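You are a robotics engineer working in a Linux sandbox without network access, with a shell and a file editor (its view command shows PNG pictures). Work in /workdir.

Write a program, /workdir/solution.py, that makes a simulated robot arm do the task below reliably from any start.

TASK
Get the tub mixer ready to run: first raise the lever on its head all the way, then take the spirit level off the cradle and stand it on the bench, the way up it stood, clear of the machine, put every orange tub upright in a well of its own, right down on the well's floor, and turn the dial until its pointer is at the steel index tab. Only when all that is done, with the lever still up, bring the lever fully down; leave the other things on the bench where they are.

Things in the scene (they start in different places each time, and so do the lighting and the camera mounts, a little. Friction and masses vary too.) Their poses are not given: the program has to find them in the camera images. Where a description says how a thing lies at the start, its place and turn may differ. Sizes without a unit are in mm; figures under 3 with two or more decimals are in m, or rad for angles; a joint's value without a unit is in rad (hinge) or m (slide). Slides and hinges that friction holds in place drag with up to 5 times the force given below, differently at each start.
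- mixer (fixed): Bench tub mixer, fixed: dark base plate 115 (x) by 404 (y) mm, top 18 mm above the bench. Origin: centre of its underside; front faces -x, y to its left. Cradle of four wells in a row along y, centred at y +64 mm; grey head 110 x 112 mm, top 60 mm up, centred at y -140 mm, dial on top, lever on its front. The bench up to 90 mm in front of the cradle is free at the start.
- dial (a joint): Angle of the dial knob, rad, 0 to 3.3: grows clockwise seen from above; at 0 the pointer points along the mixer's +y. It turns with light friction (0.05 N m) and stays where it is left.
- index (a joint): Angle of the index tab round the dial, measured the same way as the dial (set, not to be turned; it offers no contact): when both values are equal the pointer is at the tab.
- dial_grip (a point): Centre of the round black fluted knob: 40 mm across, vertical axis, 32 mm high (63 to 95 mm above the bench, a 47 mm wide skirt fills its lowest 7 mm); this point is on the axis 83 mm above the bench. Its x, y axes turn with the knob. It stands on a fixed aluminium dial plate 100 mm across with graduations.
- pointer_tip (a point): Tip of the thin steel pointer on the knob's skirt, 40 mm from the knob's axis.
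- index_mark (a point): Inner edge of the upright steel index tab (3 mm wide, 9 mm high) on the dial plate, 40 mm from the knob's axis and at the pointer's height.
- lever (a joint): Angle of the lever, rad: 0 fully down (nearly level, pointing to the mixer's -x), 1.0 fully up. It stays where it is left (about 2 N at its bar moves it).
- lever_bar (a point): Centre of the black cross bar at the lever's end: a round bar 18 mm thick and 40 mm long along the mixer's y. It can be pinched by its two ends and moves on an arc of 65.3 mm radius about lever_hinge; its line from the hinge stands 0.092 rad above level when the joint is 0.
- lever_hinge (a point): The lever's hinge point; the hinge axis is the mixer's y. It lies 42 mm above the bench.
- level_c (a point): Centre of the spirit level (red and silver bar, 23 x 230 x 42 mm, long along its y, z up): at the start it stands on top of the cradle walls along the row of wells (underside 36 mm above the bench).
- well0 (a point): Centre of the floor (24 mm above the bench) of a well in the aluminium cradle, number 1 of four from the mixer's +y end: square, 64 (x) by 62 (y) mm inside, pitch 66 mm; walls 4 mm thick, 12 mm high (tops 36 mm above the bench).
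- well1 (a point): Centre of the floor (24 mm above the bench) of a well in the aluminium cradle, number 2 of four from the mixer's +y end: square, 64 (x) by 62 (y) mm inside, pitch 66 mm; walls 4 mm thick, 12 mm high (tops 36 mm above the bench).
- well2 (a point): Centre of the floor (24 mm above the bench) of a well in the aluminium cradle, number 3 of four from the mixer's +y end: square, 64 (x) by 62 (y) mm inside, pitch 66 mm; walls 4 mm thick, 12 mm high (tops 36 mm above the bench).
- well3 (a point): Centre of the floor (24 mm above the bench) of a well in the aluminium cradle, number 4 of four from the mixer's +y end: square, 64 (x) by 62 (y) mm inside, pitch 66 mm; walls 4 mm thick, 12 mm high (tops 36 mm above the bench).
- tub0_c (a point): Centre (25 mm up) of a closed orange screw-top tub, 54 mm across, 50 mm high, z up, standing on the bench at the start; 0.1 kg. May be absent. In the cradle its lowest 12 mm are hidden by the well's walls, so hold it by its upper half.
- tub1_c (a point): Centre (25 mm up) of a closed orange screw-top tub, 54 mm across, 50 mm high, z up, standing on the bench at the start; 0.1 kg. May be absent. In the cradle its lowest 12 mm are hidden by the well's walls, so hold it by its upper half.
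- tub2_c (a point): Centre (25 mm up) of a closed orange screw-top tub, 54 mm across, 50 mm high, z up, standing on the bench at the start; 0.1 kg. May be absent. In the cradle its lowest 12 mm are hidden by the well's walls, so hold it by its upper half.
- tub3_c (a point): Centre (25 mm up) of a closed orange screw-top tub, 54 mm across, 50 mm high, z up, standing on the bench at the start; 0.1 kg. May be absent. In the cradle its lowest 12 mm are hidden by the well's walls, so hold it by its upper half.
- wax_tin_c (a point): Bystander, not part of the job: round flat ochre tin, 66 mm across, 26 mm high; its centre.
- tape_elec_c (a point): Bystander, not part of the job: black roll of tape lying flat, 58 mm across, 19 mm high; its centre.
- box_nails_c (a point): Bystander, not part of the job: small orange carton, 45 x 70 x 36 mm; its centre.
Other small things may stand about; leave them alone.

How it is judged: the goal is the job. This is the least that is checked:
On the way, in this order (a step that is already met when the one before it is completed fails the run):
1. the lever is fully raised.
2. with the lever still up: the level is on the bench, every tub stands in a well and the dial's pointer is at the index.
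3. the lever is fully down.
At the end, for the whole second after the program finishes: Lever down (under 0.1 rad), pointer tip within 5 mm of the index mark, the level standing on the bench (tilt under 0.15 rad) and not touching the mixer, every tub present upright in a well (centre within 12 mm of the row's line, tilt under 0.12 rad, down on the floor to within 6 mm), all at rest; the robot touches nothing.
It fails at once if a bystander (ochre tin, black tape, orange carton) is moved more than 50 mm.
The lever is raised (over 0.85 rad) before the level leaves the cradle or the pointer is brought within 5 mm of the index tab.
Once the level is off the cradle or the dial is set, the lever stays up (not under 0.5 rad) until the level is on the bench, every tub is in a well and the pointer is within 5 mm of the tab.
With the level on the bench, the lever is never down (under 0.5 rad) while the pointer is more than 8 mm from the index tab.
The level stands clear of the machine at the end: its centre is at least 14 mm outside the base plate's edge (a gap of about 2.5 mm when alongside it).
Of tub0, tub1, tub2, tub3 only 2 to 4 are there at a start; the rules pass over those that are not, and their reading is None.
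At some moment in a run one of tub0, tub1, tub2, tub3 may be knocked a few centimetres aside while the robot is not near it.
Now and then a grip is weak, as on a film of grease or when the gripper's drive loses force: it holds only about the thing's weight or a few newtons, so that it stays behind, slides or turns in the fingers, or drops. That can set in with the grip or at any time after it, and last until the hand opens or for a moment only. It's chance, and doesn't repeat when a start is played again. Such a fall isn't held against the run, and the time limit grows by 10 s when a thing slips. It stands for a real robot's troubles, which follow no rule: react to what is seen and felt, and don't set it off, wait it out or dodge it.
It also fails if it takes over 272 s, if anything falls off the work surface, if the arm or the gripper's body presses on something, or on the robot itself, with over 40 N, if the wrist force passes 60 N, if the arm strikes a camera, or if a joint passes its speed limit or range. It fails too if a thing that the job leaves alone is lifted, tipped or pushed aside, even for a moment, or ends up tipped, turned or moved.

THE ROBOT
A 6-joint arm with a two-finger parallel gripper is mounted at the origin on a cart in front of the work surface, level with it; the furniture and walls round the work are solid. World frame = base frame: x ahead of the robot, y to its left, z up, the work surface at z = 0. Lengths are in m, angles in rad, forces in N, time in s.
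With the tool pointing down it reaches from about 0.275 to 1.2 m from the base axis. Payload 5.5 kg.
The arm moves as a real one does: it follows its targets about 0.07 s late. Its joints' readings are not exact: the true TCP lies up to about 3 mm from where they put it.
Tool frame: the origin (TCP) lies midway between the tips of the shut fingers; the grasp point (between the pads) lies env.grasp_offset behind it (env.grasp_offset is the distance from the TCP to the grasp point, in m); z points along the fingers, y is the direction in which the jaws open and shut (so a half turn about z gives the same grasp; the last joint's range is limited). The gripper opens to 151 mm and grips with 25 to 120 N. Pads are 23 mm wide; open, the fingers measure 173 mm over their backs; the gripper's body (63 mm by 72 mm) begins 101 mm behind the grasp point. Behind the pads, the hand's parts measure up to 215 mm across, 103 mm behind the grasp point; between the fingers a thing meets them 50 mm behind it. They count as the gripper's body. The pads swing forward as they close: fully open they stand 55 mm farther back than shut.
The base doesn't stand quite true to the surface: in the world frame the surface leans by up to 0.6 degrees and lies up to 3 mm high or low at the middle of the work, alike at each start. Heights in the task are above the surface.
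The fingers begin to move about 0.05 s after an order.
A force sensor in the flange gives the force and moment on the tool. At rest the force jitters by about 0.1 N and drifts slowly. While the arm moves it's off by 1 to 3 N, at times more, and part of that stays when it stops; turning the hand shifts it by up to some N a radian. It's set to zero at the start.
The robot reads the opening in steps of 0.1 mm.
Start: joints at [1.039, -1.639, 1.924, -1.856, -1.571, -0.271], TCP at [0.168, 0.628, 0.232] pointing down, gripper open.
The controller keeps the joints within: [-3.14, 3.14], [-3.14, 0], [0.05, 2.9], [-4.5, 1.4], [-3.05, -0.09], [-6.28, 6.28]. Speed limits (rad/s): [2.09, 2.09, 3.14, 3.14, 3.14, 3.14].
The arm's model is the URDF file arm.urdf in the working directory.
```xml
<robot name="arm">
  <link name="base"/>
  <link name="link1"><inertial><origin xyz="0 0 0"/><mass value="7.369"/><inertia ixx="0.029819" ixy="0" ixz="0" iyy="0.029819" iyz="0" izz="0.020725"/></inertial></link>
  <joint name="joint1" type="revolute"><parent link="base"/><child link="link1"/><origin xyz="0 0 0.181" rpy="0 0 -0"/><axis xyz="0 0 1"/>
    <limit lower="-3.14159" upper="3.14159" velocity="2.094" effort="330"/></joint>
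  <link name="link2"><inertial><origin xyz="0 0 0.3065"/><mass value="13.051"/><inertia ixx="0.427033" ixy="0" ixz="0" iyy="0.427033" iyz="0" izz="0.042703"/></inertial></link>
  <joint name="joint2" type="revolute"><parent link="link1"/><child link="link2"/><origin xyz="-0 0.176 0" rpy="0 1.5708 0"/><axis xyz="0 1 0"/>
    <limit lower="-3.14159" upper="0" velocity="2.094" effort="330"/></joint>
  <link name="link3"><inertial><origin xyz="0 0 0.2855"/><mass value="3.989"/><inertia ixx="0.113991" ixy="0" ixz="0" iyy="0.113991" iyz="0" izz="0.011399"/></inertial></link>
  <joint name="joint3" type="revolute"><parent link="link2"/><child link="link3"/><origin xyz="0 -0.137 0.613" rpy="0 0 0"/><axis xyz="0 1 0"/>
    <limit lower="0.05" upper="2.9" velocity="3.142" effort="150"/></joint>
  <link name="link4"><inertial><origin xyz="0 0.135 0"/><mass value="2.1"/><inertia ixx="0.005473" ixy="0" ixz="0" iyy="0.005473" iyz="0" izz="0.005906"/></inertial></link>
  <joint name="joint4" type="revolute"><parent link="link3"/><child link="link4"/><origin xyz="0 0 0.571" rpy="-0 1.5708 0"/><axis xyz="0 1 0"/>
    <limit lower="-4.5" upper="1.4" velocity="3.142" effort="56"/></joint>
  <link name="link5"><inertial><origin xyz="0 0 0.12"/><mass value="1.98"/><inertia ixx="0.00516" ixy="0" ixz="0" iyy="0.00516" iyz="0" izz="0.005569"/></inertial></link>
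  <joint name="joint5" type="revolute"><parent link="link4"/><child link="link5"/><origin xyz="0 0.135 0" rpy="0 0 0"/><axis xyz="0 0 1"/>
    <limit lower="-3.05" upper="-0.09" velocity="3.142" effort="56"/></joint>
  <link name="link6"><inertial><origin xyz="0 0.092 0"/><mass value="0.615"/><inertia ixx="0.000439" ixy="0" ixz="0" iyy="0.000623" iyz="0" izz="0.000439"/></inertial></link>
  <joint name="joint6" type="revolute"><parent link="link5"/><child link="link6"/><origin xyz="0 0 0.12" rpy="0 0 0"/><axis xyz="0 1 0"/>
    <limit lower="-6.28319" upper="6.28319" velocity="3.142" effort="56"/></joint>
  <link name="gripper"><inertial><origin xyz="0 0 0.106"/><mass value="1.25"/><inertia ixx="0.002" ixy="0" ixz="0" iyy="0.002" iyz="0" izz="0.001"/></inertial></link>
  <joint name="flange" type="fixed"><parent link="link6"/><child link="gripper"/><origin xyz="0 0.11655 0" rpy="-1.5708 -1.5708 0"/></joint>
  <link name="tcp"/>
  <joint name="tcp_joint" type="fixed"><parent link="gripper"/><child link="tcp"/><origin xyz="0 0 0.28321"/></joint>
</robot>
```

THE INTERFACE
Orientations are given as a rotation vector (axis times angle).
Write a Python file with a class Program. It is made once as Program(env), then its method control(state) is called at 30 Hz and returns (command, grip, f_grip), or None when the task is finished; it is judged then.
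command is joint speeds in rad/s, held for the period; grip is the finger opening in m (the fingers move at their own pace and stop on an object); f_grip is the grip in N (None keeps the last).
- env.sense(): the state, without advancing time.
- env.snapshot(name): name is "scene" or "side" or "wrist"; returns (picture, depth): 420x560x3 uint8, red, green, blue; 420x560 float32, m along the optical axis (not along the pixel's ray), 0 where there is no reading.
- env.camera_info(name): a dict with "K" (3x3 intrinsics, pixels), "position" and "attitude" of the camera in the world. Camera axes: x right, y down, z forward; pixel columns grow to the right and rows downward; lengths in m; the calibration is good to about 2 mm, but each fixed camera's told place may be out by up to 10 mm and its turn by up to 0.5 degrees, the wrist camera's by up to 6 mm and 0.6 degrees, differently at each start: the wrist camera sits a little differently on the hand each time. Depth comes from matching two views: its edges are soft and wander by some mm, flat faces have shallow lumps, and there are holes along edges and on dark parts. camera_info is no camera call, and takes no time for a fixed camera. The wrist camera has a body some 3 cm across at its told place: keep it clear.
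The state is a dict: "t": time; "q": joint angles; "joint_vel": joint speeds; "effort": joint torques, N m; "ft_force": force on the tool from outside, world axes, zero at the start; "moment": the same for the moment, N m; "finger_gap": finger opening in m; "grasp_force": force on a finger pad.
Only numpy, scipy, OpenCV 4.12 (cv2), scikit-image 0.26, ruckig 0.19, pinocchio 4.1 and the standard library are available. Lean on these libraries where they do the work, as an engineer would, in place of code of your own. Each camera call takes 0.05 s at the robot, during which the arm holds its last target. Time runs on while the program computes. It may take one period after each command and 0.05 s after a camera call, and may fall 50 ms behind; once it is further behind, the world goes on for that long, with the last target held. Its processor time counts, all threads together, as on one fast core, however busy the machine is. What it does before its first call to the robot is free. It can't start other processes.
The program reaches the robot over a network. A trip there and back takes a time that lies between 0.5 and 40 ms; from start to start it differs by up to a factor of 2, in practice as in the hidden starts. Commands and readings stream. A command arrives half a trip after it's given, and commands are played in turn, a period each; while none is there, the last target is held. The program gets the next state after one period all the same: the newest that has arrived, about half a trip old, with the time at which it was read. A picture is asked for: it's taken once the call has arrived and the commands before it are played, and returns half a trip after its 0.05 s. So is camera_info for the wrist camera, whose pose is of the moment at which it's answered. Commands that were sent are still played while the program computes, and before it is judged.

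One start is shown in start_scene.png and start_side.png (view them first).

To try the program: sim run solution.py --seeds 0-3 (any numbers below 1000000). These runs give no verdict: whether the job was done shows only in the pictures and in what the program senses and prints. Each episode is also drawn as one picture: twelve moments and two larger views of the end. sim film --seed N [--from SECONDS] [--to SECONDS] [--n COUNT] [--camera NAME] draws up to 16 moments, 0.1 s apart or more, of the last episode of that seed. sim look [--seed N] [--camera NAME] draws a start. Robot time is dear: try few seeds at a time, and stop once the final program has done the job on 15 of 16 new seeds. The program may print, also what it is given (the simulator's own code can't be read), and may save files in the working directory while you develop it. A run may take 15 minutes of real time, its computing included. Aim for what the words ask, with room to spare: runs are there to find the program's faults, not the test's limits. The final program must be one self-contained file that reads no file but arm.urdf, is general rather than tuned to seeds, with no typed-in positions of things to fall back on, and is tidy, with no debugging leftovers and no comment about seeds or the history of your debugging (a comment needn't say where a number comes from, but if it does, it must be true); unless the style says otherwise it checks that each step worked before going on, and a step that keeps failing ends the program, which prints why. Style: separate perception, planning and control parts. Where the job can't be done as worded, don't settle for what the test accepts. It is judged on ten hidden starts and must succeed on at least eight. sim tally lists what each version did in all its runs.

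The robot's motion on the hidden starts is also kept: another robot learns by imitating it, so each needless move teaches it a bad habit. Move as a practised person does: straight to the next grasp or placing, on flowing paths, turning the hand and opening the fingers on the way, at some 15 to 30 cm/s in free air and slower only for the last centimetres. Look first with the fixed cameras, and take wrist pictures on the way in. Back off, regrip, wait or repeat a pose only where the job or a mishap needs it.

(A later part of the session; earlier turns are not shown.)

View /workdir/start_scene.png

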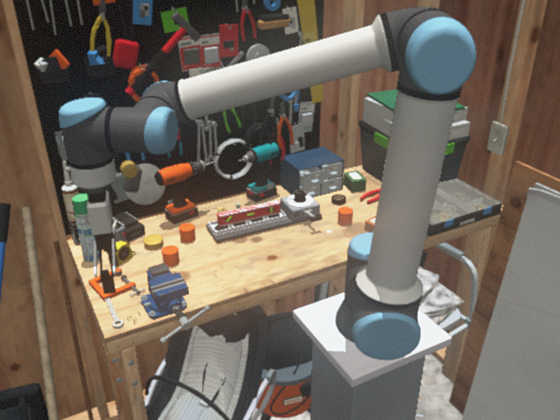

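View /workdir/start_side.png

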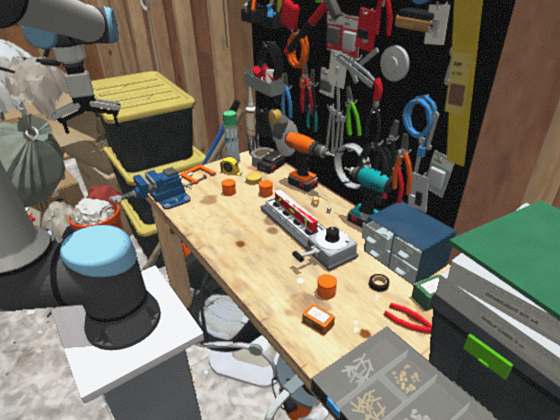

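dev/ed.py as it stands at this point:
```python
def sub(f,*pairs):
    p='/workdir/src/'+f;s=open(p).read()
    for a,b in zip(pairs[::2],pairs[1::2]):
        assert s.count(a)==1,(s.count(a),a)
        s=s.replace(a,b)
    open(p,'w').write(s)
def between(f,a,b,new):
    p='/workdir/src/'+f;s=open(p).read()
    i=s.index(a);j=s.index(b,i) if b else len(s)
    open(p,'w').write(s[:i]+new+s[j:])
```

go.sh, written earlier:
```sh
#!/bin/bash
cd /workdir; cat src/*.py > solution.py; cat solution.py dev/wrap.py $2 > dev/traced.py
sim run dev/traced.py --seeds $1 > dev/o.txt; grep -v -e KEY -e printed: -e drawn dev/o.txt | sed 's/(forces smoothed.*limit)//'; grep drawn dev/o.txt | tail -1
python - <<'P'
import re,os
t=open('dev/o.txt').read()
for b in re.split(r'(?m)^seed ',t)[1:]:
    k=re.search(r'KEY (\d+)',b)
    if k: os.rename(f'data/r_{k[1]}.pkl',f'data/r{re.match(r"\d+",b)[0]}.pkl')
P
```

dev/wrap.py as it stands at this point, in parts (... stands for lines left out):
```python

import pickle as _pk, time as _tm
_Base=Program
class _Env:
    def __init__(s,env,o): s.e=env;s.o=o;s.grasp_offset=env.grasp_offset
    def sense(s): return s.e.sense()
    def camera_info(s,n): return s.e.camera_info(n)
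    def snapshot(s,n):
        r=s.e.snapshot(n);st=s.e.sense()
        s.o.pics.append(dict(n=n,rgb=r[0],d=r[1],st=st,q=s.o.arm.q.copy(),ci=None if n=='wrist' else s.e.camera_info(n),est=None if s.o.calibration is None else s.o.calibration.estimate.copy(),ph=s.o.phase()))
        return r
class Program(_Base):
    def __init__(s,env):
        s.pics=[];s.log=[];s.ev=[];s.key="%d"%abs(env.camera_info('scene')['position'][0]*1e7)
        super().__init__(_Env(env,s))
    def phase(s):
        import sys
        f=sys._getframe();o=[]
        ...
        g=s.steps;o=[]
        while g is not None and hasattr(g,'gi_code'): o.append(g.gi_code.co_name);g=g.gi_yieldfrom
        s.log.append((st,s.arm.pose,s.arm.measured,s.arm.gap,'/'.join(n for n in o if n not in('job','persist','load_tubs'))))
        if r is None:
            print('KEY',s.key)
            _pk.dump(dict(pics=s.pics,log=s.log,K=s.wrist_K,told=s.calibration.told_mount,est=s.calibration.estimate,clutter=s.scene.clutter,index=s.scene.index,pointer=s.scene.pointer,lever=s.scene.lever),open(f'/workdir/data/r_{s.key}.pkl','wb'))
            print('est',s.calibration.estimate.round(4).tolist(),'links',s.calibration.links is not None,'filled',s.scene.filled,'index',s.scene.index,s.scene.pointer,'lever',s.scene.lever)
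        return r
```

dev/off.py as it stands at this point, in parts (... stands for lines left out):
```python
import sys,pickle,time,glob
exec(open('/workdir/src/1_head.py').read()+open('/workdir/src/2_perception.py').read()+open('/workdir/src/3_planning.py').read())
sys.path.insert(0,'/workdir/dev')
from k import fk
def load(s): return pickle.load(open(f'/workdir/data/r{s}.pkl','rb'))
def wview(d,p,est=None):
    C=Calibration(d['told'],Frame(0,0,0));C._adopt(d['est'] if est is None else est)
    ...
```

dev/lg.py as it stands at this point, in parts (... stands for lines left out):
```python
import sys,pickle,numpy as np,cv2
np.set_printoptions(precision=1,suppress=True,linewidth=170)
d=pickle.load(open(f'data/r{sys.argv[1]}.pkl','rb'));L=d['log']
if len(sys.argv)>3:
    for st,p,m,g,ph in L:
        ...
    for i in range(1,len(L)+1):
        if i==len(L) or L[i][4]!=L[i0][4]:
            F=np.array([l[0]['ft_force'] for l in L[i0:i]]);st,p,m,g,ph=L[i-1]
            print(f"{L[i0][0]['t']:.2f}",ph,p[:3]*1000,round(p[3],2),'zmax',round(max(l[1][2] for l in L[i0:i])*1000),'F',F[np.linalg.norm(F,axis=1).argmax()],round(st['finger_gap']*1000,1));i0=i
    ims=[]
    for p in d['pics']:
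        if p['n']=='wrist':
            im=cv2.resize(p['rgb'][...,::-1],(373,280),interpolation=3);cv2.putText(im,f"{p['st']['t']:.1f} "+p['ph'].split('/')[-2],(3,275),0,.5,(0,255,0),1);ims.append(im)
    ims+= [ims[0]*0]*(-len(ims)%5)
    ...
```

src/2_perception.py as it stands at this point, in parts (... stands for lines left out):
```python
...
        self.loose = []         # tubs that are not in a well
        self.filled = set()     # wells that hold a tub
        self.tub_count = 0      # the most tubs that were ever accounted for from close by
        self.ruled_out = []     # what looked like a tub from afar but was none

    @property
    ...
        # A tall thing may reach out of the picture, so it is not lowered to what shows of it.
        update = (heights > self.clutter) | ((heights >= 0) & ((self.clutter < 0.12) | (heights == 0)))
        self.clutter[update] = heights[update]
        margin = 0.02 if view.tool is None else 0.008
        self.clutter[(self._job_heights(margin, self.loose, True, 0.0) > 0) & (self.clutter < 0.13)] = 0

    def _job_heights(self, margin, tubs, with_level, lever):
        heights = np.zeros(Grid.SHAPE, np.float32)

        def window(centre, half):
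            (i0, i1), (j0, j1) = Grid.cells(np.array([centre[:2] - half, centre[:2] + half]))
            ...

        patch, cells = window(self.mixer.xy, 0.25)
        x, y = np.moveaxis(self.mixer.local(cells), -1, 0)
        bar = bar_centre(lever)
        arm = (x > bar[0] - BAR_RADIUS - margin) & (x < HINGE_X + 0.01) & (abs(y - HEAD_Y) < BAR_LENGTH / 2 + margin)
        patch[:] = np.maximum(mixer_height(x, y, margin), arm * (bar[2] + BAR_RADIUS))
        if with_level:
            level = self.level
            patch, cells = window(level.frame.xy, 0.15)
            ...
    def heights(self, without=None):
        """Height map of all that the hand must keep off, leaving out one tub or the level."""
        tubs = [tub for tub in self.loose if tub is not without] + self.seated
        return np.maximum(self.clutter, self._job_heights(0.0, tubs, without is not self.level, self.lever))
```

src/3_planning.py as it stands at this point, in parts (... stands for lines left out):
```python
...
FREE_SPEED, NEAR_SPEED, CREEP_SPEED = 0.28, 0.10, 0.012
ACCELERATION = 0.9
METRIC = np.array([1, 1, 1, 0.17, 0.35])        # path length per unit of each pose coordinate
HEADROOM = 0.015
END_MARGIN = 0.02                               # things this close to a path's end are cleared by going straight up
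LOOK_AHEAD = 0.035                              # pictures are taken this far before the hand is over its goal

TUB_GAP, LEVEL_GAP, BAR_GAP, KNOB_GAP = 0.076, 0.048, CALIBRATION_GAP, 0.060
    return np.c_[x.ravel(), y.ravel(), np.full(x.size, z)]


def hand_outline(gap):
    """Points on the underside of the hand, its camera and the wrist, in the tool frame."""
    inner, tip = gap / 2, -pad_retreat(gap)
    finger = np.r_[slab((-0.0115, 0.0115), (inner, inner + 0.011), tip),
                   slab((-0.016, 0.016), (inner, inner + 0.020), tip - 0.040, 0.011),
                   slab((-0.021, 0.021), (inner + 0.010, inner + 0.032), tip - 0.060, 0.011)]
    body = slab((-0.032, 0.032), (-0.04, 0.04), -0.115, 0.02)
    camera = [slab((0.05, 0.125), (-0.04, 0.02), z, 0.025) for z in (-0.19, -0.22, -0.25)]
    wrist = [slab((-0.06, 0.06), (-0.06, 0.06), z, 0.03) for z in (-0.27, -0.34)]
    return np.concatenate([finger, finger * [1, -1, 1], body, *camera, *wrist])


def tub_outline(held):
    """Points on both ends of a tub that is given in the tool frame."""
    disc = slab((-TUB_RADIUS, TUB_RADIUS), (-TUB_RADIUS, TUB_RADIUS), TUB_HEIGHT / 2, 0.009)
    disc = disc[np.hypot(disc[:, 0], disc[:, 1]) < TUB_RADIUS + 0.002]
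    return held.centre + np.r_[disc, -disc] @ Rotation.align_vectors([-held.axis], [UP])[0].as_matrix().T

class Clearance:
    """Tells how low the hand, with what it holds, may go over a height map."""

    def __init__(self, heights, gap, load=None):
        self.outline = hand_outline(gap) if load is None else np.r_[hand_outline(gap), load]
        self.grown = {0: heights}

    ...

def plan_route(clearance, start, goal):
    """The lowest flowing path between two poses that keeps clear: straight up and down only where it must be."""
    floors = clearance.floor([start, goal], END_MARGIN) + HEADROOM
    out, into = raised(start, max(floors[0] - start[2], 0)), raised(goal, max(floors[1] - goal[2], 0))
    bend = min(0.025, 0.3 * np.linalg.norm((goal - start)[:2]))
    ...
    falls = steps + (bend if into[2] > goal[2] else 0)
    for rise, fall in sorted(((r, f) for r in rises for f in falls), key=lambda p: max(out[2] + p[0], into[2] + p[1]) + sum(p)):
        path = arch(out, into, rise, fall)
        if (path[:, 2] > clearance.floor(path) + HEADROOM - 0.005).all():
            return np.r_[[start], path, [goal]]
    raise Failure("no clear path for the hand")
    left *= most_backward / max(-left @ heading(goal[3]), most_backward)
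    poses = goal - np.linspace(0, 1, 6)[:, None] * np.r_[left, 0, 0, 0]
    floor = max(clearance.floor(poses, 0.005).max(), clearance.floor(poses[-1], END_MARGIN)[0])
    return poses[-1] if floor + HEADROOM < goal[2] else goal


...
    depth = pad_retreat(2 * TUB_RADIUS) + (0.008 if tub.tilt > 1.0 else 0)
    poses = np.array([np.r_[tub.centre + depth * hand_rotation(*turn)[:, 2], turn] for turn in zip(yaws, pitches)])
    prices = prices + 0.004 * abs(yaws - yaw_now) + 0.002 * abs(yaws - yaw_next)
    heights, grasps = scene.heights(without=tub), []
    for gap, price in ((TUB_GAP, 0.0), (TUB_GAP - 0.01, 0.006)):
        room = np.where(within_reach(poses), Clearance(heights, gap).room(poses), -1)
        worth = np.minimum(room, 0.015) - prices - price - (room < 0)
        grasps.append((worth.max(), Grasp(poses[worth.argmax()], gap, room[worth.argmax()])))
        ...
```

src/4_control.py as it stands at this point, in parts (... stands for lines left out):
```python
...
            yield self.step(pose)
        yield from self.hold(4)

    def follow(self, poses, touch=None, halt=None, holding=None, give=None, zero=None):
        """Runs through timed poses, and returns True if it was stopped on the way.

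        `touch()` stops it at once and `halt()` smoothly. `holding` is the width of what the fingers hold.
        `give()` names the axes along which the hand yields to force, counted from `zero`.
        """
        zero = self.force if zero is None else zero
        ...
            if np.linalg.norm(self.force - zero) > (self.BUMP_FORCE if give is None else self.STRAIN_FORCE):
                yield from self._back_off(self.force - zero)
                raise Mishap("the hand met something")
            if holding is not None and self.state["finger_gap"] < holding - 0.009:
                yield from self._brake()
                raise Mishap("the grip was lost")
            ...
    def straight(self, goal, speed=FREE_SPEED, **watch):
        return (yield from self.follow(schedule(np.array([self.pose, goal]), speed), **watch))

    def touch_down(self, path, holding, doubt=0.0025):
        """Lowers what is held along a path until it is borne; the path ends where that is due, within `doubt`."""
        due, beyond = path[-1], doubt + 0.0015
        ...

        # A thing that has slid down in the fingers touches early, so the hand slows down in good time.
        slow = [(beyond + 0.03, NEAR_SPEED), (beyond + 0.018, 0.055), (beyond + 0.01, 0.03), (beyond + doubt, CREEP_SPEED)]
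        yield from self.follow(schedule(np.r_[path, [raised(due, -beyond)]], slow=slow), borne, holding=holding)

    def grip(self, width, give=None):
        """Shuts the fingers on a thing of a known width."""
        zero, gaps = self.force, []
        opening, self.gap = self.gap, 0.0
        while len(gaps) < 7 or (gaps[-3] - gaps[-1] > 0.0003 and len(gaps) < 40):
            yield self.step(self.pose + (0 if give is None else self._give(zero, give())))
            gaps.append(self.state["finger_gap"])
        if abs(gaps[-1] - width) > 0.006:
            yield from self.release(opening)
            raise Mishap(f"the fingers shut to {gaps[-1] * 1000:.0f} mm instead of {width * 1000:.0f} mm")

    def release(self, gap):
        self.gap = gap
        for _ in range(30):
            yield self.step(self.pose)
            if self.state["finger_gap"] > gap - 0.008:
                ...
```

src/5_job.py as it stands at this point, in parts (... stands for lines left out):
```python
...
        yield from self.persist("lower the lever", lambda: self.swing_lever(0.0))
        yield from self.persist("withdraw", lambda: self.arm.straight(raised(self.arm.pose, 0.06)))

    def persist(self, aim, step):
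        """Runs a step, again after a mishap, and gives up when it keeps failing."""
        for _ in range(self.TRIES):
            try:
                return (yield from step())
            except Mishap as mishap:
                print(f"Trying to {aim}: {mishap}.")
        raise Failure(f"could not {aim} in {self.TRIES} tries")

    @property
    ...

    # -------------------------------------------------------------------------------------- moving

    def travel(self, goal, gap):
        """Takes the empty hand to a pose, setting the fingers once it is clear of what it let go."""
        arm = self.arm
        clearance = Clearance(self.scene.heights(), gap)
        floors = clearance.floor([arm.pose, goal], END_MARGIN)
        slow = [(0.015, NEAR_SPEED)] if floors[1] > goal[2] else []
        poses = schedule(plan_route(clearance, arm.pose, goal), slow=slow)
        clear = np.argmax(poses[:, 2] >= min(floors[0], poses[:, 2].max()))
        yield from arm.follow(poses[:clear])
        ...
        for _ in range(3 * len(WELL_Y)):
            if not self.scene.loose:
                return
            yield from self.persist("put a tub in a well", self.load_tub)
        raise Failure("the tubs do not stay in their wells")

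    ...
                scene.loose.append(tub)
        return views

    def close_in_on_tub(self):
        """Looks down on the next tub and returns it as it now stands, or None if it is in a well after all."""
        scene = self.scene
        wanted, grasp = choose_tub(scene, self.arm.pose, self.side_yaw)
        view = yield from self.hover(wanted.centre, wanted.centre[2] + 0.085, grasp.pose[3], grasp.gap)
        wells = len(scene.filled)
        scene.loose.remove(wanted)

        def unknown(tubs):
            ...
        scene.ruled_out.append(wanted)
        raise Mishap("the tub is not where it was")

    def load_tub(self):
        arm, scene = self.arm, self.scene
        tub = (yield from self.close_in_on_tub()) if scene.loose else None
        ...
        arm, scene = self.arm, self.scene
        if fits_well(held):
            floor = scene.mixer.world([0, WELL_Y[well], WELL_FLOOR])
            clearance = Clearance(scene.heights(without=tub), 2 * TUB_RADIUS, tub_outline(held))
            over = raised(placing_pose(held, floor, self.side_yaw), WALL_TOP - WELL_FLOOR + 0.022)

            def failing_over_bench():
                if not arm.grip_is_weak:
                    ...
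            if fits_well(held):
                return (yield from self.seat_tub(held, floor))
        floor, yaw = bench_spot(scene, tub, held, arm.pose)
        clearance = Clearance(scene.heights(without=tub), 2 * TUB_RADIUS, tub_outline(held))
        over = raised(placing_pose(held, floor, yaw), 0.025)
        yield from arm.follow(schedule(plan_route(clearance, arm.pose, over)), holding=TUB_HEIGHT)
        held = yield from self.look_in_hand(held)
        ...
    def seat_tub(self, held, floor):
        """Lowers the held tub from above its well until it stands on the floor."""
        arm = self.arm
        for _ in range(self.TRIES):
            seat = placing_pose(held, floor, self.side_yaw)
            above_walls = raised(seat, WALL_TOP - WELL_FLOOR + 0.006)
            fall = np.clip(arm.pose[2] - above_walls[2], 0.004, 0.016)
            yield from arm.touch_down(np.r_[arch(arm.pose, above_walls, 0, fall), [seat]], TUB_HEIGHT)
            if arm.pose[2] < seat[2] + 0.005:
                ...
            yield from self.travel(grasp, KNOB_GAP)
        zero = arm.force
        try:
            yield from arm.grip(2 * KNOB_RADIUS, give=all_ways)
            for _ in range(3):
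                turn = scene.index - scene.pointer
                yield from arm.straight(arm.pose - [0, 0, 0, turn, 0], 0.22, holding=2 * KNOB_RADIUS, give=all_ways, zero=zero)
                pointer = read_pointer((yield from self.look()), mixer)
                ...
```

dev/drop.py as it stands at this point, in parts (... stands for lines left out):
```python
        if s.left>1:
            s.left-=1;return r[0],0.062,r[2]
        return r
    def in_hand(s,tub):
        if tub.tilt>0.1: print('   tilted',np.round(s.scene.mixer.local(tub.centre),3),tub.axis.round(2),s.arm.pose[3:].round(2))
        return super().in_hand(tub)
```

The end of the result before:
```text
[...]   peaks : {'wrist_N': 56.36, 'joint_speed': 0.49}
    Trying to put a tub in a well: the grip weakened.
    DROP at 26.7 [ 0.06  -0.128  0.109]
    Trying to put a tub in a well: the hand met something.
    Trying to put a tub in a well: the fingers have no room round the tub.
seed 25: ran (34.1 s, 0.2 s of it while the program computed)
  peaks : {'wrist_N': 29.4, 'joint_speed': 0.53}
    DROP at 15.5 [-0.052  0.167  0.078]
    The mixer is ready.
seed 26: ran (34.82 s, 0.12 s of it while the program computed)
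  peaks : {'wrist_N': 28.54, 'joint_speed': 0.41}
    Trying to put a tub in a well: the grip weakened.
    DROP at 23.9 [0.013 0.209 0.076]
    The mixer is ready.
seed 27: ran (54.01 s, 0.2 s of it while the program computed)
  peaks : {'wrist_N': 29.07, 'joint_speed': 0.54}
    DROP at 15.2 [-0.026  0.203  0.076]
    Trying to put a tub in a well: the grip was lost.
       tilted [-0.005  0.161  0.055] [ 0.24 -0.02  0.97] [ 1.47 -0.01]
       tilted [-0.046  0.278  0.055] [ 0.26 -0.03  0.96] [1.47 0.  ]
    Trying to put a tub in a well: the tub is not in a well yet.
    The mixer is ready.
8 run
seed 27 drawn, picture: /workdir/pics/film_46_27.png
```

```bash
cd /workdir; python - <<'E'
p='dev/wrap.py';s=open(p).read()
s=s.replace("        return r\nclass Program","        s.o.put('pics',s.o.pics.pop())\n        return r\nclass Program")
s=s.replace("        super().__init__(_Env(env,s))\n","        s.f=open(f'/workdir/data/r_{s.key}.pkl','wb');print('KEY',s.key)\n        super().__init__(_Env(env,s))\n    def put(s,k,v): _pk.dump((k,v),s.f);s.f.flush()\n")
i=s.index("        if r is None:\n");j=s.index("            print('est'")
s=s[:i]+"""        s.put('log',s.log[-1])
        if len(s.log)%60==1 or r is None: s.put('meta',dict(K=s.wrist_K,told=s.calibration.told_mount,est=s.calibration.estimate,clutter=s.scene.clutter))
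        if r is None:
"""+s[j:]
open(p,'w').write(s)
open('dev/ld.py','w').write('''import pickle
def load(s):
    f=open(f'/workdir/data/r{s}.pkl','rb');d=dict(pics=[],log=[])
    while True:
        try: o=pickle.load(f)
        except Exception: return d
        if isinstance(o,dict): return o
        if o[0]=='meta': d.update(o[1])
        else: d[o[0]].append(o[1])
''')
p='dev/off.py';s=open(p).read();s=s.replace("def load(s): return pickle.load(open(f'/workdir/data/r{s}.pkl','rb'))","from ld import load");open(p,'w').write(s)
p='dev/lg.py';s=open(p).read();s=s.replace("d=pickle.load(open(f'data/r{sys.argv[1]}.pkl','rb'))","from ld import load\nd=load(sys.argv[1])").replace("if p['n']=='wrist':","if p['n']=='wrist' and p['st']['t']>t0:").replace("    i0=0\n","    t0=float(sys.argv[2]) if len(sys.argv)>2 else 0;L=[l for l in L if l[0]['t']>t0];i0=0\n").replace("round(p[3],2),'zmax'","round(p[3],2),round(p[4],2),'zmax'");open(p,'w').write(s)
E
sim film --seed 20 --from 23.8 --to 24.8 --n 8 --camera wrist; cp pics/part_*_20.png pics/b.png; sim film --seed 24 --from 26.4 --to 30.7 --n 16 --camera wrist;  cp pics/part_*_24.png pics/c.png; python dev/lg.py 23 33; python dev/lg.py 26 | grep -B3 -A3 "carry_tub/touch_down"
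```

```bash
cd /workdir; python dev/lg.py 23 33 >/dev/null
```

View /workdir/pics/a.png

View /workdir/pics/b.png

View /workdir/pics/c.png

```text
picture: /workdir/pics/part_1_20.png
picture: /workdir/pics/part_2_24.png
33.01 load_tub/carry_tub/follow [ 525.  -133.9  144. ] 1.44 0.0 zmax 145 F [-1.8  2.7 -2.6] 45.0
34.01 load_tub/carry_tub/follow/_brake [ 531.6 -117.1  142.5] 1.41 0.0 zmax 143 F [ 0.9  3.2 -0.2] 23.7
34.14 load_tub/let_go/release [ 531.6 -117.1  142.5] 1.41 0.0 zmax 142 F [ 0.3  3.8 -0.6] 64.7
34.58 load_tub/close_in_on_tub/hover/travel/follow [ 531.6 -117.1  146. ] 1.41 0.0 zmax 146 F [-0.5  1.1 -0.2] 76.0
34.81 load_tub/close_in_on_tub/hover/look/hold [ 531.6 -117.1  146. ] 1.41 0.0 zmax 146 F [-0.7  1.   0.3] 76.0
34.84 load_tub/close_in_on_tub/hover/travel/follow [ 483.6 -107.8  118.7] 2.57 0.0 zmax 146 F [-5.3  3.9 -0.8] 76.0
36.11 load_tub/close_in_on_tub/hover/look/hold [ 483.6 -107.8  118.7] 2.57 0.0 zmax 119 F [-4.1  3.3 -0.2] 76.0
36.14 load_tub/close_in_on_tub/hover/travel/follow [ 447.2 -131.8  115.6] 2.28 0.0 zmax 119 F [-3.5  4.8  0.2] 76.0
36.92 load_tub/close_in_on_tub/hover/look/hold [ 447.2 -131.8  115.6] 2.28 0.0 zmax 116 F [-3.1  2.9 -0.4] 76.0
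36.96 load_tub/travel/follow [ 420.4 -150.5   25.7] 2.57 0.25 zmax 123 F [-4.5  4.5  3.7] 76.0
38.14 load_tub/travel/follow/_back_off [ 418.1 -153.2   36.1] 2.57 0.25 zmax 36 F [-19.8 -17.8  21.3] 76.0
38.27 load_tub/travel/follow/_back_off/hold [ 418.1 -153.2   36.1] 2.57 0.25 zmax 36 F [-5.3  3.8  1.2] 76.0
38.41 load_tub/close_in_on_tub/hover/travel/follow [ 421.1 -152.6  115.4] 2.57 0.0 zmax 118 F [-6.2  4.4  0.4] 76.0
39.61 load_tub/close_in_on_tub/hover/look/hold [ 421.1 -152.6  115.4] 2.57 0.0 zmax 115 F [-4.8  4.5  0.3] 76.0
39.64 load_tub/travel/follow [ 421.1 -150.4   24.1] 2.56 0.25 zmax 117 F [-5.8  2.6  4.7] 76.0
40.86 load_tub/travel/follow/_back_off [ 419.5 -154.3   34.4] 2.56 0.25 zmax 34 F [-15.3 -22.2  21.8] 76.0
40.99 load_tub/travel/follow/_back_off/hold [ 419.5 -154.3   34.4] 2.56 0.25 zmax 34 F [-4.7  3.5  1.3] 76.0
41.12  [ 419.5 -154.3   34.4] 2.56 0.25 zmax 34 F [-4.5  3.7  0.2] 76.0
14.36 load_tub/carry_tub/follow [504.2 343.7  30.7] 1.67 0.0 zmax 31 F [ 0.   0.5 -3. ] 52.6
14.56 load_tub/carry_tub/follow/_brake [504.2 343.6  38.7] 1.67 0.0 zmax 39 F [-0.2  0.2 -3.1] 53.4
14.69 load_tub/carry_tub/look_in_hand/look/hold [504.2 343.6  38.7] 1.67 0.0 zmax 39 F [-0.3  0.5  0.6] 53.4
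14.72 load_tub/carry_tub/touch_down/follow [504.4 343.9  29.9] 1.67 0.0 zmax 39 F [0.  0.2 1. ] 53.4
16.01 load_tub/let_go/release [504.4 343.9  29.9] 1.67 0.0 zmax 30 F [-0.1  0.7 -0.4] 65.0
16.18 load_tub/close_in_on_tub/hover/travel/follow [504.4 343.9 110. ] 1.67 0.0 zmax 110 F [-0.6  0.4 -2.4] 76.0
16.88 load_tub/close_in_on_tub/hover/look/hold [504.4 343.9 110. ] 1.67 0.0 zmax 110 F [-0.2  0.3  0.4] 76.0
```

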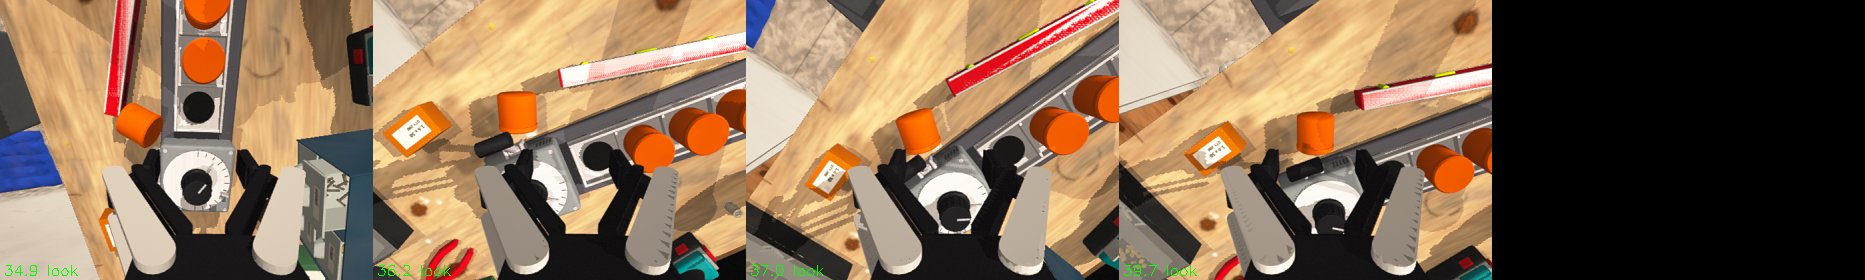

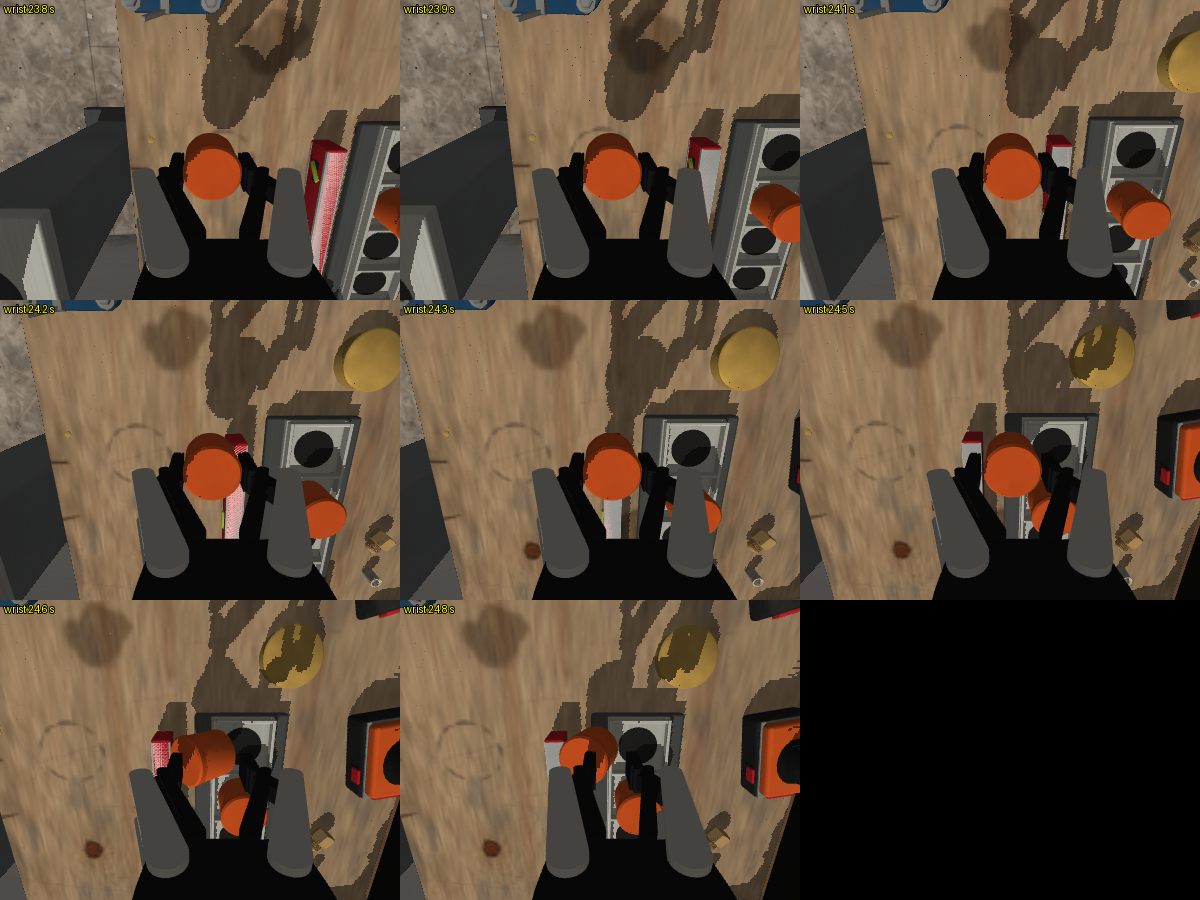

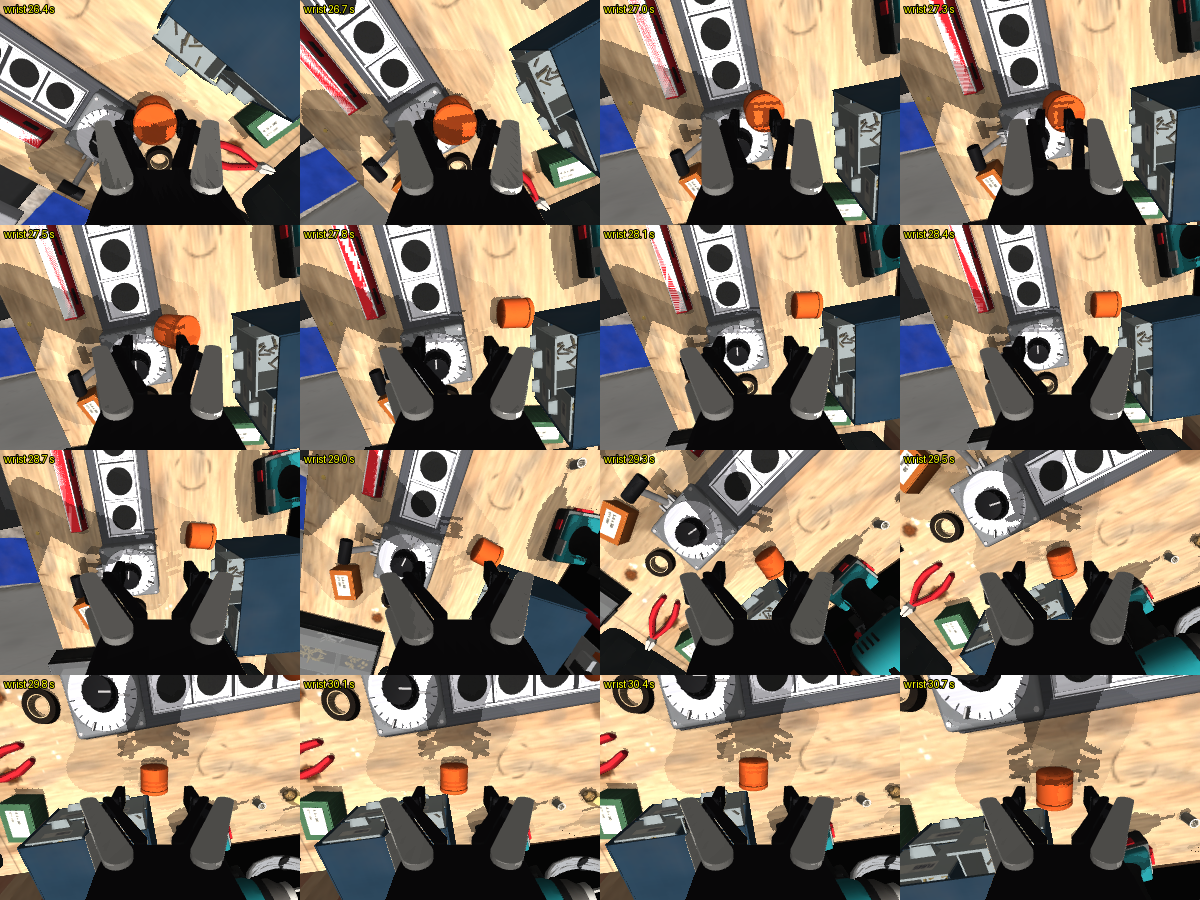

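```bash
cd /workdir/dev; python - <<'E'
from ed import *
import re
sub('2_perception.py','''        margin = 0.02 if view.tool is None else 0.008
        self.clutter[(self._job_heights(margin, self.loose, True, 0.0) > 0) & (self.clutter < 0.13)] = 0

    def _job_heights(self, margin, tubs, with_level, lever):
''','''        margin = 0.02 if view.tool is None else 0.008
        known = self._job_heights(margin, self.loose + self.seated, True, [0.0, LEVER_TRAVEL])
        self.clutter[(known > 0) & (self.clutter < known + 2 * margin)] = 0

    def _job_heights(self, margin, tubs, with_level, lever_angles):
''','''        bar = bar_centre(lever)
        arm = (x > bar[0] - BAR_RADIUS - margin) & (x < HINGE_X + 0.01) & (abs(y - HEAD_Y) < BAR_LENGTH / 2 + margin)
        patch[:] = np.maximum(mixer_height(x, y, margin), arm * (bar[2] + BAR_RADIUS))
''','''        patch[:] = mixer_height(x, y, margin)
        for bar in bar_centre(lever_angles):
            over = (x > bar[0] - BAR_RADIUS - margin) & (x < HINGE_X + 0.01) & (abs(y - HEAD_Y) < BAR_LENGTH / 2 + margin)
            np.maximum(patch, over * (bar[2] + BAR_RADIUS), out=patch, casting="unsafe")
''',"not self.level, self.lever))","not self.level, [self.lever]))",
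'''        self.ruled_out = []''','''        self.bumped = []        # grasp poses on the way to which the hand met something
        self.ruled_out = []''')
between('3_planning.py','def hand_outline','def tub_outline','''def hand_outline(gap):
    """Points over the hand, its camera and the wrist, in the tool frame."""
    inner, tip = gap / 2, -pad_retreat(gap)
    finger = [slab((-0.0115, 0.0115), (inner, inner + 0.011), tip - rise) for rise in (0, 0.02)]
    finger.append(slab((-0.016, 0.016), (inner, inner + 0.020), tip - 0.040, 0.011))
    for share in np.linspace(0, 1, 5):      # the links run from the knuckle to the body
        near, far = (1 - share) * np.array([inner, inner + 0.034]) + share * np.array([0.01, 0.045])
        finger.append(slab((-0.022, 0.022), (near, far), (1 - share) * (tip - 0.058) - share * 0.115, 0.015))
    finger = np.concatenate(finger)
    body = [slab((-0.036, 0.036), (-0.042, 0.042), z, 0.015) for z in (-0.115, -0.15, -0.19)]
    camera = [slab((0.05, 0.125), (-0.04, 0.02), z, 0.02) for z in (-0.19, -0.22, -0.25)]
    wrist = [slab((-0.06, 0.06), (-0.06, 0.06), z, 0.024) for z in (-0.26, -0.34)]
    return np.concatenate([finger, finger * [1, -1, 1], *body, *camera, *wrist])


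''')
sub('3_planning.py','''    def __init__(self, heights, gap, load=None):
''','''    def __init__(self, heights, gap, load=None, headroom=HEADROOM):
        self.headroom = headroom
''',"END_MARGIN) + HEADROOM","END_MARGIN) + clearance.headroom","clearance.floor(path) + HEADROOM - 0.005","clearance.floor(path) + clearance.headroom - 0.005",
"floor + HEADROOM < goal[2]","floor + clearance.headroom <= goal[2] + 0.001",
"HEADROOM = 0.015\n","HEADROOM = 0.015\nTUB_HEADROOM = 0.028                            # a tub that slides is out of the fingers before it can snag\n",
'''    heights, grasps = scene''','''    for bumped in scene.bumped:
        prices += 0.05 * (abs(poses - bumped) < [0.015, 0.015, 0.015, 0.4, 0.1]).all(1)
    heights, grasps = scene''',
"Clearance(heights, gap).room(poses), -1)","Clearance(heights, gap).room(poses) - 0.004 * (tub.tilt > 0.6), -1)")
sub('4_control.py',"halt=None, holding=None, give","halt=None, give",
"smoothly. `holding` is the width of what the fingers hold.\n        `give()` names the axes along which the hand yields to force, counted from `zero`.","smoothly. `give()` names the axes along which the hand\n        yields to force, counted from `zero`.",
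'''holding is not None and self.state["finger_gap"] < holding - 0.009''','''self.held_width is not None and self.state["finger_gap"] < self.held_width - 0.004''',
"path, holding, doubt","path, doubt","borne, holding=holding)","borne)",
'''        opening, self.gap = self.gap, 0.0
''','''        opening, self.gap = self.gap, width - 0.01      # no further, lest they swing down onto a thing that drops
''',
'''instead of {width * 1000:.0f} mm")
''','''instead of {width * 1000:.0f} mm")
        self.held_width = gaps[-1]
''',"        self.gap = gap\n","        self.gap, self.held_width = gap, None\n",
"26.0\n","26.0\n        self.held_width = None\n","abs(gaps[-1] - width) > 0.006","abs(gaps[-1] - width) > 0.0055")
p='../src/5_job.py';s=open(p).read()
s=re.sub(r', holding=(BAR_LENGTH|TUB_HEIGHT|2 \* KNOB_RADIUS)','',s)
s=re.sub(r'(touch_down\(.*\)|touch_down\(.*\]), (TUB_HEIGHT|LEVEL_WIDTH)',r'\1',s)
open(p,'w').write(s)
sub('5_job.py',"    TRIES = 5\n","    TRIES = 5\n    TUB_TRIES = 9       # a fallen tub takes several rounds to find, stand up and load\n",
"def persist(self, aim, step):","def persist(self, aim, step, tries=TRIES):",
'''        for _ in range(self.TRIES):
            try:''','''        for _ in range(tries):
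            try:''',"in {self.TRIES} tries","in {tries} tries","self.load_tub)","self.load_tub, self.TUB_TRIES)",
"def travel(self, goal, gap):","def travel(self, goal, gap, speed=FREE_SPEED):","goal), slow=slow)","goal), speed, slow)",
'''        wells = len(scene.filled)
''','''        view = yield from self.wait_for_rest(view, wanted)
        wells = len(scene.filled)
''',
'''    def close_in_on_tub''','''    def wait_for_rest(self, view, wanted):
        """A fresh picture once a tub that may have fallen over has stopped rolling."""
        def lumps(picture):
            return np.array([lump.mean(0) for lump in orange_lumps(picture, wanted.centre, 0.13)])

        if any(tub.tilt < 0.07 and well_of(tub, self.scene.mixer) is None for tub in find_tubs(view, wanted.centre, 0.1)):
            return view
        for _ in range(12):
            before = lumps(view)
            yield from self.arm.hold(6)
            view = self.wrist_view()
            now = lumps(view)
            if len(now) == len(before) and all(np.linalg.norm(before - lump, axis=1).min() < 0.0015 for lump in now):
                break
        return view

    def close_in_on_tub''',
'''            yield from arm.grip(2 * KNOB_RADIUS, give=all_ways)
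''','''            yield from arm.grip(2 * KNOB_RADIUS, give=all_ways)
            scene.pointer = read_pointer(self.wrist_view(), mixer) or scene.pointer
''')
between('5_job.py','    def load_tub(self)','    def in_hand','''    def reach_for_tub(self):
        """Brings the open fingers round the next tub and returns it, or None if none needs handling."""
        arm, scene = self.arm, self.scene
        for tub in scene.loose:
            offset = tub.centre - pad_retreat(2 * TUB_RADIUS) * UP - arm.pose[:3]
            if not tub.rough and tub.tilt < 0.07 and arm.pose[4] == 0 and (abs(offset) < [0.006, 0.006, 0.06]).all():
                yield from arm.straight(arm.pose + np.r_[offset, 0, 0], NEAR_SPEED)
                return tub
        tub = (yield from self.close_in_on_tub()) if scene.loose else None
        if tub is None:
            return None
        grasp = tub_grasp(scene, tub, arm.pose[3], self.side_yaw)
        if grasp.room < 0:
            raise Mishap("the fingers have no room round the tub")
        scene.bumped.append(grasp.pose)
        yield from self.travel(grasp.pose, grasp.gap, FREE_SPEED if tub.tilt < 0.07 else NEAR_SPEED)
        scene.bumped.pop()
        return tub

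    def load_tub(self):
        arm, scene = self.arm, self.scene
        tub = yield from self.reach_for_tub()
        if tub is None:
            return
        held = self.in_hand(tub)
        tub.rough = True
        yield from arm.grip(2 * TUB_RADIUS - 0.002)
        try:
            yield from self.carry_tub(tub, held, choose_well(scene, tub))
        except Mishap as mishap:
            print(f"Carrying a tub: {mishap}.")
        yield from arm.release(TUB_GAP)
        # Until the tub is seen again, it is taken to be under the fingers.
        below = mixer_height(*scene.mixer.local(arm.pose[:2]))
        tub.centre, tub.axis = np.r_[arm.pose[:2], below + TUB_HEIGHT / 2], UP
        scene.ruled_out.clear()
        wells = len(scene.filled)
        scene.note_tubs([seen for seen in find_tubs(self.wrist_view(), tub.centre, 0.03)
                         if seen.centre[2] < TUB_HEIGHT / 2 + 0.003 or well_of(seen, scene.mixer) is not None])
        if len(scene.filled) == wells:
            raise Mishap("the tub is not in a well yet")

''')
sub('5_job.py','''2 * TUB_RADIUS, tub_outline(held))
            over = raised(placing_pose(held, floor, self.side_yaw), WALL_TOP - WELL_FLOOR + 0.022)
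''','''2 * TUB_RADIUS, tub_outline(held), TUB_HEADROOM)
            over = raised(placing_pose(held, floor, self.side_yaw), WALL_TOP - WELL_FLOOR + TUB_HEADROOM + 0.001)
''','''                yield from arm.touch_down(np.array([arm.pose, down]), doubt=0.007)
''','''                if down[2] < arm.pose[2] - 0.002:
                    yield from arm.touch_down(np.array([arm.pose, down]), doubt=0.005)
''',"0.004, 0.016)","0.004, 0.025)")
E
cd ..; grep -n "holding\|touch_down" src/5_job.py; dev/go.sh 20-24 dev/drop.py | grep -v " est"
```

```text
203:            yield from arm.touch_down(plan_route(clearance, arm.pose, spot))
228:            yield from arm.touch_down(np.array([arm.pose, raised(arm.pose, -gain)]))
376:                    yield from arm.touch_down(np.array([arm.pose, down]), doubt=0.005)
385:        yield from arm.touch_down(np.array([arm.pose, placing_pose(held, floor, yaw)]), doubt=0.007)
394:            yield from arm.touch_down(np.r_[arch(arm.pose, above_walls, 0, fall), [seat]])
seed 20: stopped at 55.02 s: the program stopped with an error, or used up its computing time (55.02 s, 0.38 s of it while the program computed)
  peaks : {'wrist_N': 13.89, 'joint_speed': 0.52}
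    Traceback (most recent call last):
      File "/workdir/dev/traced.py", line 1712, in control
        r=super().control(st)
      File "/workdir/dev/traced.py", line 1701, in control
        s.put('log',s.log[-1])
        ~~~~~^^^^^^^^^^^^^^^^^
      File "/workdir/dev/traced.py", line 1688, in put
        def put(s,k,v): _pk.dump((k,v),s.f);s.f.flush()
                                            ~~~~~~~~~^^
    OSError: [Errno 27] File too large
    DROP at 28.7 [-0.067 -0.212  0.156]
    Carrying a tub: the grip was lost.
    Trying to put a tub in a well: the tub is not in a well yet.
       tilted [-0.048 -0.13   0.089] [0.2  0.98 0.  ] [2.94 0.  ]
       tilted [-0.166 -0.126  0.052] [0.21 0.98 0.01] [2.94 0.  ]
    Trying to put a tub in a well: the tub is not in a well yet.
       tilted [-0.168 -0.129  0.025] [0.22 0.97 0.  ] [2.92 0.  ]
       tilted [-0.168 -0.129  0.052] [0.22 0.98 0.01] [2.92 0.  ]
    Trying to put a tub in a well: the tub is not in a well yet.
       tilted [-0.168 -0.126  0.025] [0.22 0.97 0.01] [2.92 0.  ]
    Trying to put a tub in a well: the tub is not in a well yet.
       tilted [-0.168 -0.125  0.024] [ 0.22  0.97 -0.  ] [2.92 0.  ]
       tilted [-0.167 -0.124  0.052] [0.23 0.97 0.  ] [2.92 0.  ]
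    Trying to put a tub in a well: the tub is not in a well yet.
       tilted [-0.169 -0.128  0.025] [0.23 0.97 0.01] [2.91 0.  ]
       tilted [-0.17  -0.129  0.024] [0.21 0.98 0.01] [2.91 0.  ]
    Traceback (most recent call last):
      File "/workdir/dev/traced.py", line 1695, in control
        try: r=super().control(st)
               ~~~~~~~~~~~~~~~^^^^
      File "/workdir/dev/traced.py", line 1237, in control
        return next(self.steps), self.arm.gap, self.arm.grip_force
               ~~~~^^^^^^^^^^^^
      File "/workdir/dev/traced.py", line 1249, in job
        yield from self.load_tubs()
      File "/workdir/dev/traced.py", line 1459, in load_tubs
        yield from self.persist("put a tub in a well", self.load_tub, self.TUB_TRIES)
      File "/workdir/dev/traced.py", line 1259, in persist
        return (yield from step())
                ^^^^^^^^^^^^^^^^^
      File "/workdir/dev/traced.py", line 1557, in load_tub
        scene.note_tubs([seen for seen in find_tubs(self.wrist_view(), tub.centre, 0.03)
                                                    ~~~~~~~~~~~~~~~^^
      File "/workdir/dev/traced.py", line 1275, in wrist_view
        rgb, depth = self.env.snapshot("wrist")
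                     ~~~~~~~~~~~~~~~~~^^^^^^^^^
      File "/workdir/dev/traced.py", line 1681, in snapshot
        s.o.put('pics',s.o.pics.pop())
        ~~~~~~~^^^^^^^^^^^^^^^^^^^^^^^
      File "/workdir/dev/traced.py", line 1688, in put
        def put(s,k,v): _pk.dump((k,v),s.f);s.f.flush()
                        ~~~~~~~~^^^^^^^^^^^
    OSError: [Errno 27] File too large
    Exception ignored in: <_io.BufferedWriter name='/workdir/data/r_9488473.pkl'>
    OSError: [Errno 27] File too large
seed 21: stopped at 55.71 s: the program stopped with an error, or used up its computing time (55.71 s, 0.42 s of it while the program computed)
  peaks : {'wrist_N': 17.35, 'joint_speed': 0.54}
    Traceback (most recent call last):
      File "/workdir/dev/traced.py", line 1712, in control
        r=super().control(st)
      File "/workdir/dev/traced.py", line 1701, in control
        s.put('log',s.log[-1])
        ~~~~~^^^^^^^^^^^^^^^^^
      File "/workdir/dev/traced.py", line 1688, in put
        def put(s,k,v): _pk.dump((k,v),s.f);s.f.flush()
                                            ~~~~~~~~~^^
    OSError: [Errno 27] File too large
    Carrying a tub: the grip weakened.
    Trying to put a tub in a well: the tub is not in a well yet.
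    DROP at 28.9 [-0.051 -0.207  0.156]
    Carrying a tub: the grip was lost.
    Trying to put a tub in a well: the tub is not in a well yet.
    Trying to put a tub in a well: the tub is not where it was.
    Trying to put a tub in a well: the tub shows only in part.
       tilted [-0.183 -0.363  0.025] [-0.92  0.39  0.  ] [ 2.74 -0.25]
    Carrying a tub: the grip was lost.
    Trying to put a tub in a well: the tub is not in a well yet.
       tilted [-0.182 -0.364  0.025] [-0.92  0.4   0.02] [ 2.73 -0.25]
       tilted [-0.18  -0.365  0.057] [-0.32  0.13  0.94] [2.73 0.95]
    Trying to put a tub in a well: the tub is not in a well yet.
    Traceback (most recent call last):
      File "/workdir/dev/traced.py", line 1695, in control
        try: r=super().control(st)
               ~~~~~~~~~~~~~~~^^^^
      File "/workdir/dev/traced.py", line 1237, in control
        return next(self.steps), self.arm.gap, self.arm.grip_force
               ~~~~^^^^^^^^^^^^
      File "/workdir/dev/traced.py", line 1250, in job
        yield from self.persist("set the dial", self.set_dial)
      File "/workdir/dev/traced.py", line 1259, in persist
        return (yield from step())
                ^^^^^^^^^^^^^^^^^
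      File "/workdir/dev/traced.py", line 1641, in set_dial
        pointer = read_pointer((yield from self.look()), mixer)
                                ^^^^^^^^^^^^^^^^^^^^^^
      File "/workdir/dev/traced.py", line 1282, in look
        return self.wrist_view()
               ~~~~~~~~~~~~~~~^^
      File "/workdir/dev/traced.py", line 1275, in wrist_view
        rgb, depth = self.env.snapshot("wrist")
                     ~~~~~~~~~~~~~~~~~^^^^^^^^^
      File "/workdir/dev/traced.py", line 1681, in snapshot
        s.o.put('pics',s.o.pics.pop())
        ~~~~~~~^^^^^^^^^^^^^^^^^^^^^^^
      File "/workdir/dev/traced.py", line 1688, in put
        def put(s,k,v): _pk.dump((k,v),s.f);s.f.flush()
                        ~~~~~~~~^^^^^^^^^^^
    OSError: [Errno 27] File too large
    Exception ignored in: <_io.BufferedWriter name='/workdir/data/r_9415957.pkl'>
    OSError: [Errno 27] File too large
seed 22: ran (53.99 s, 0.26 s of it while the program computed)
  peaks : {'wrist_N': 27.19, 'joint_speed': 0.54}
    Carrying a tub: the grip weakened.
    Trying to put a tub in a well: the tub is not in a well yet.
    DROP at 23.7 [-0.047  0.167  0.086]
    Carrying a tub: the grip was lost.
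    Trying to put a tub in a well: the tub is not in a well yet.
    Carrying a tub: the grip weakened.
    Trying to put a tub in a well: the tub is not in a well yet.
    The mixer is ready.
seed 23: ran (50.29 s, 0.27 s of it while the program computed)
  peaks : {'wrist_N': 32.9, 'joint_speed': 0.51}
    DROP at 34.4 [-0.025 -0.174  0.158]
    Carrying a tub: the grip was lost.
    Trying to put a tub in a well: the tub is not in a well yet.
    Trying to put a tub in a well: the tub is not where it was.
    The mixer is ready.
seed 24: ran (35.48 s, 0.49 s of it while the program computed)
  peaks : {'wrist_N': 16.32, 'joint_speed': 0.39}
    DROP at 23.0 [ 0.06  -0.126  0.114]
    Carrying a tub: the grip was lost.
    Trying to put a tub in a well: the tub is not in a well yet.
    Trying to put a tub in a well: the tub is not where it was.
       tilted [ 0.174 -0.042  0.027] [ 0.98 -0.22  0.01] [1.35 0.  ]
       tilted [ 0.145 -0.013  0.052] [ 0.98 -0.21  0.01] [1.35 0.  ]
    Trying to put a tub in a well: the tub is not in a well yet.
    Trying to put a tub in a well: the tub shows only in part.
    Trying to put a tub in a well: the tub shows only in part.
    Trying to put a tub in a well: the tub shows only in part.
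    Trying to put a tub in a well: the tub shows only in part.
    Trying to put a tub in a well: the tub shows only in part.
    Trying to put a tub in a well: the tub shows only in part.
    Stopped: could not put a tub in a well in 9 tries.
5 run
seed 24 drawn, picture: /workdir/pics/film_51_24.png
```

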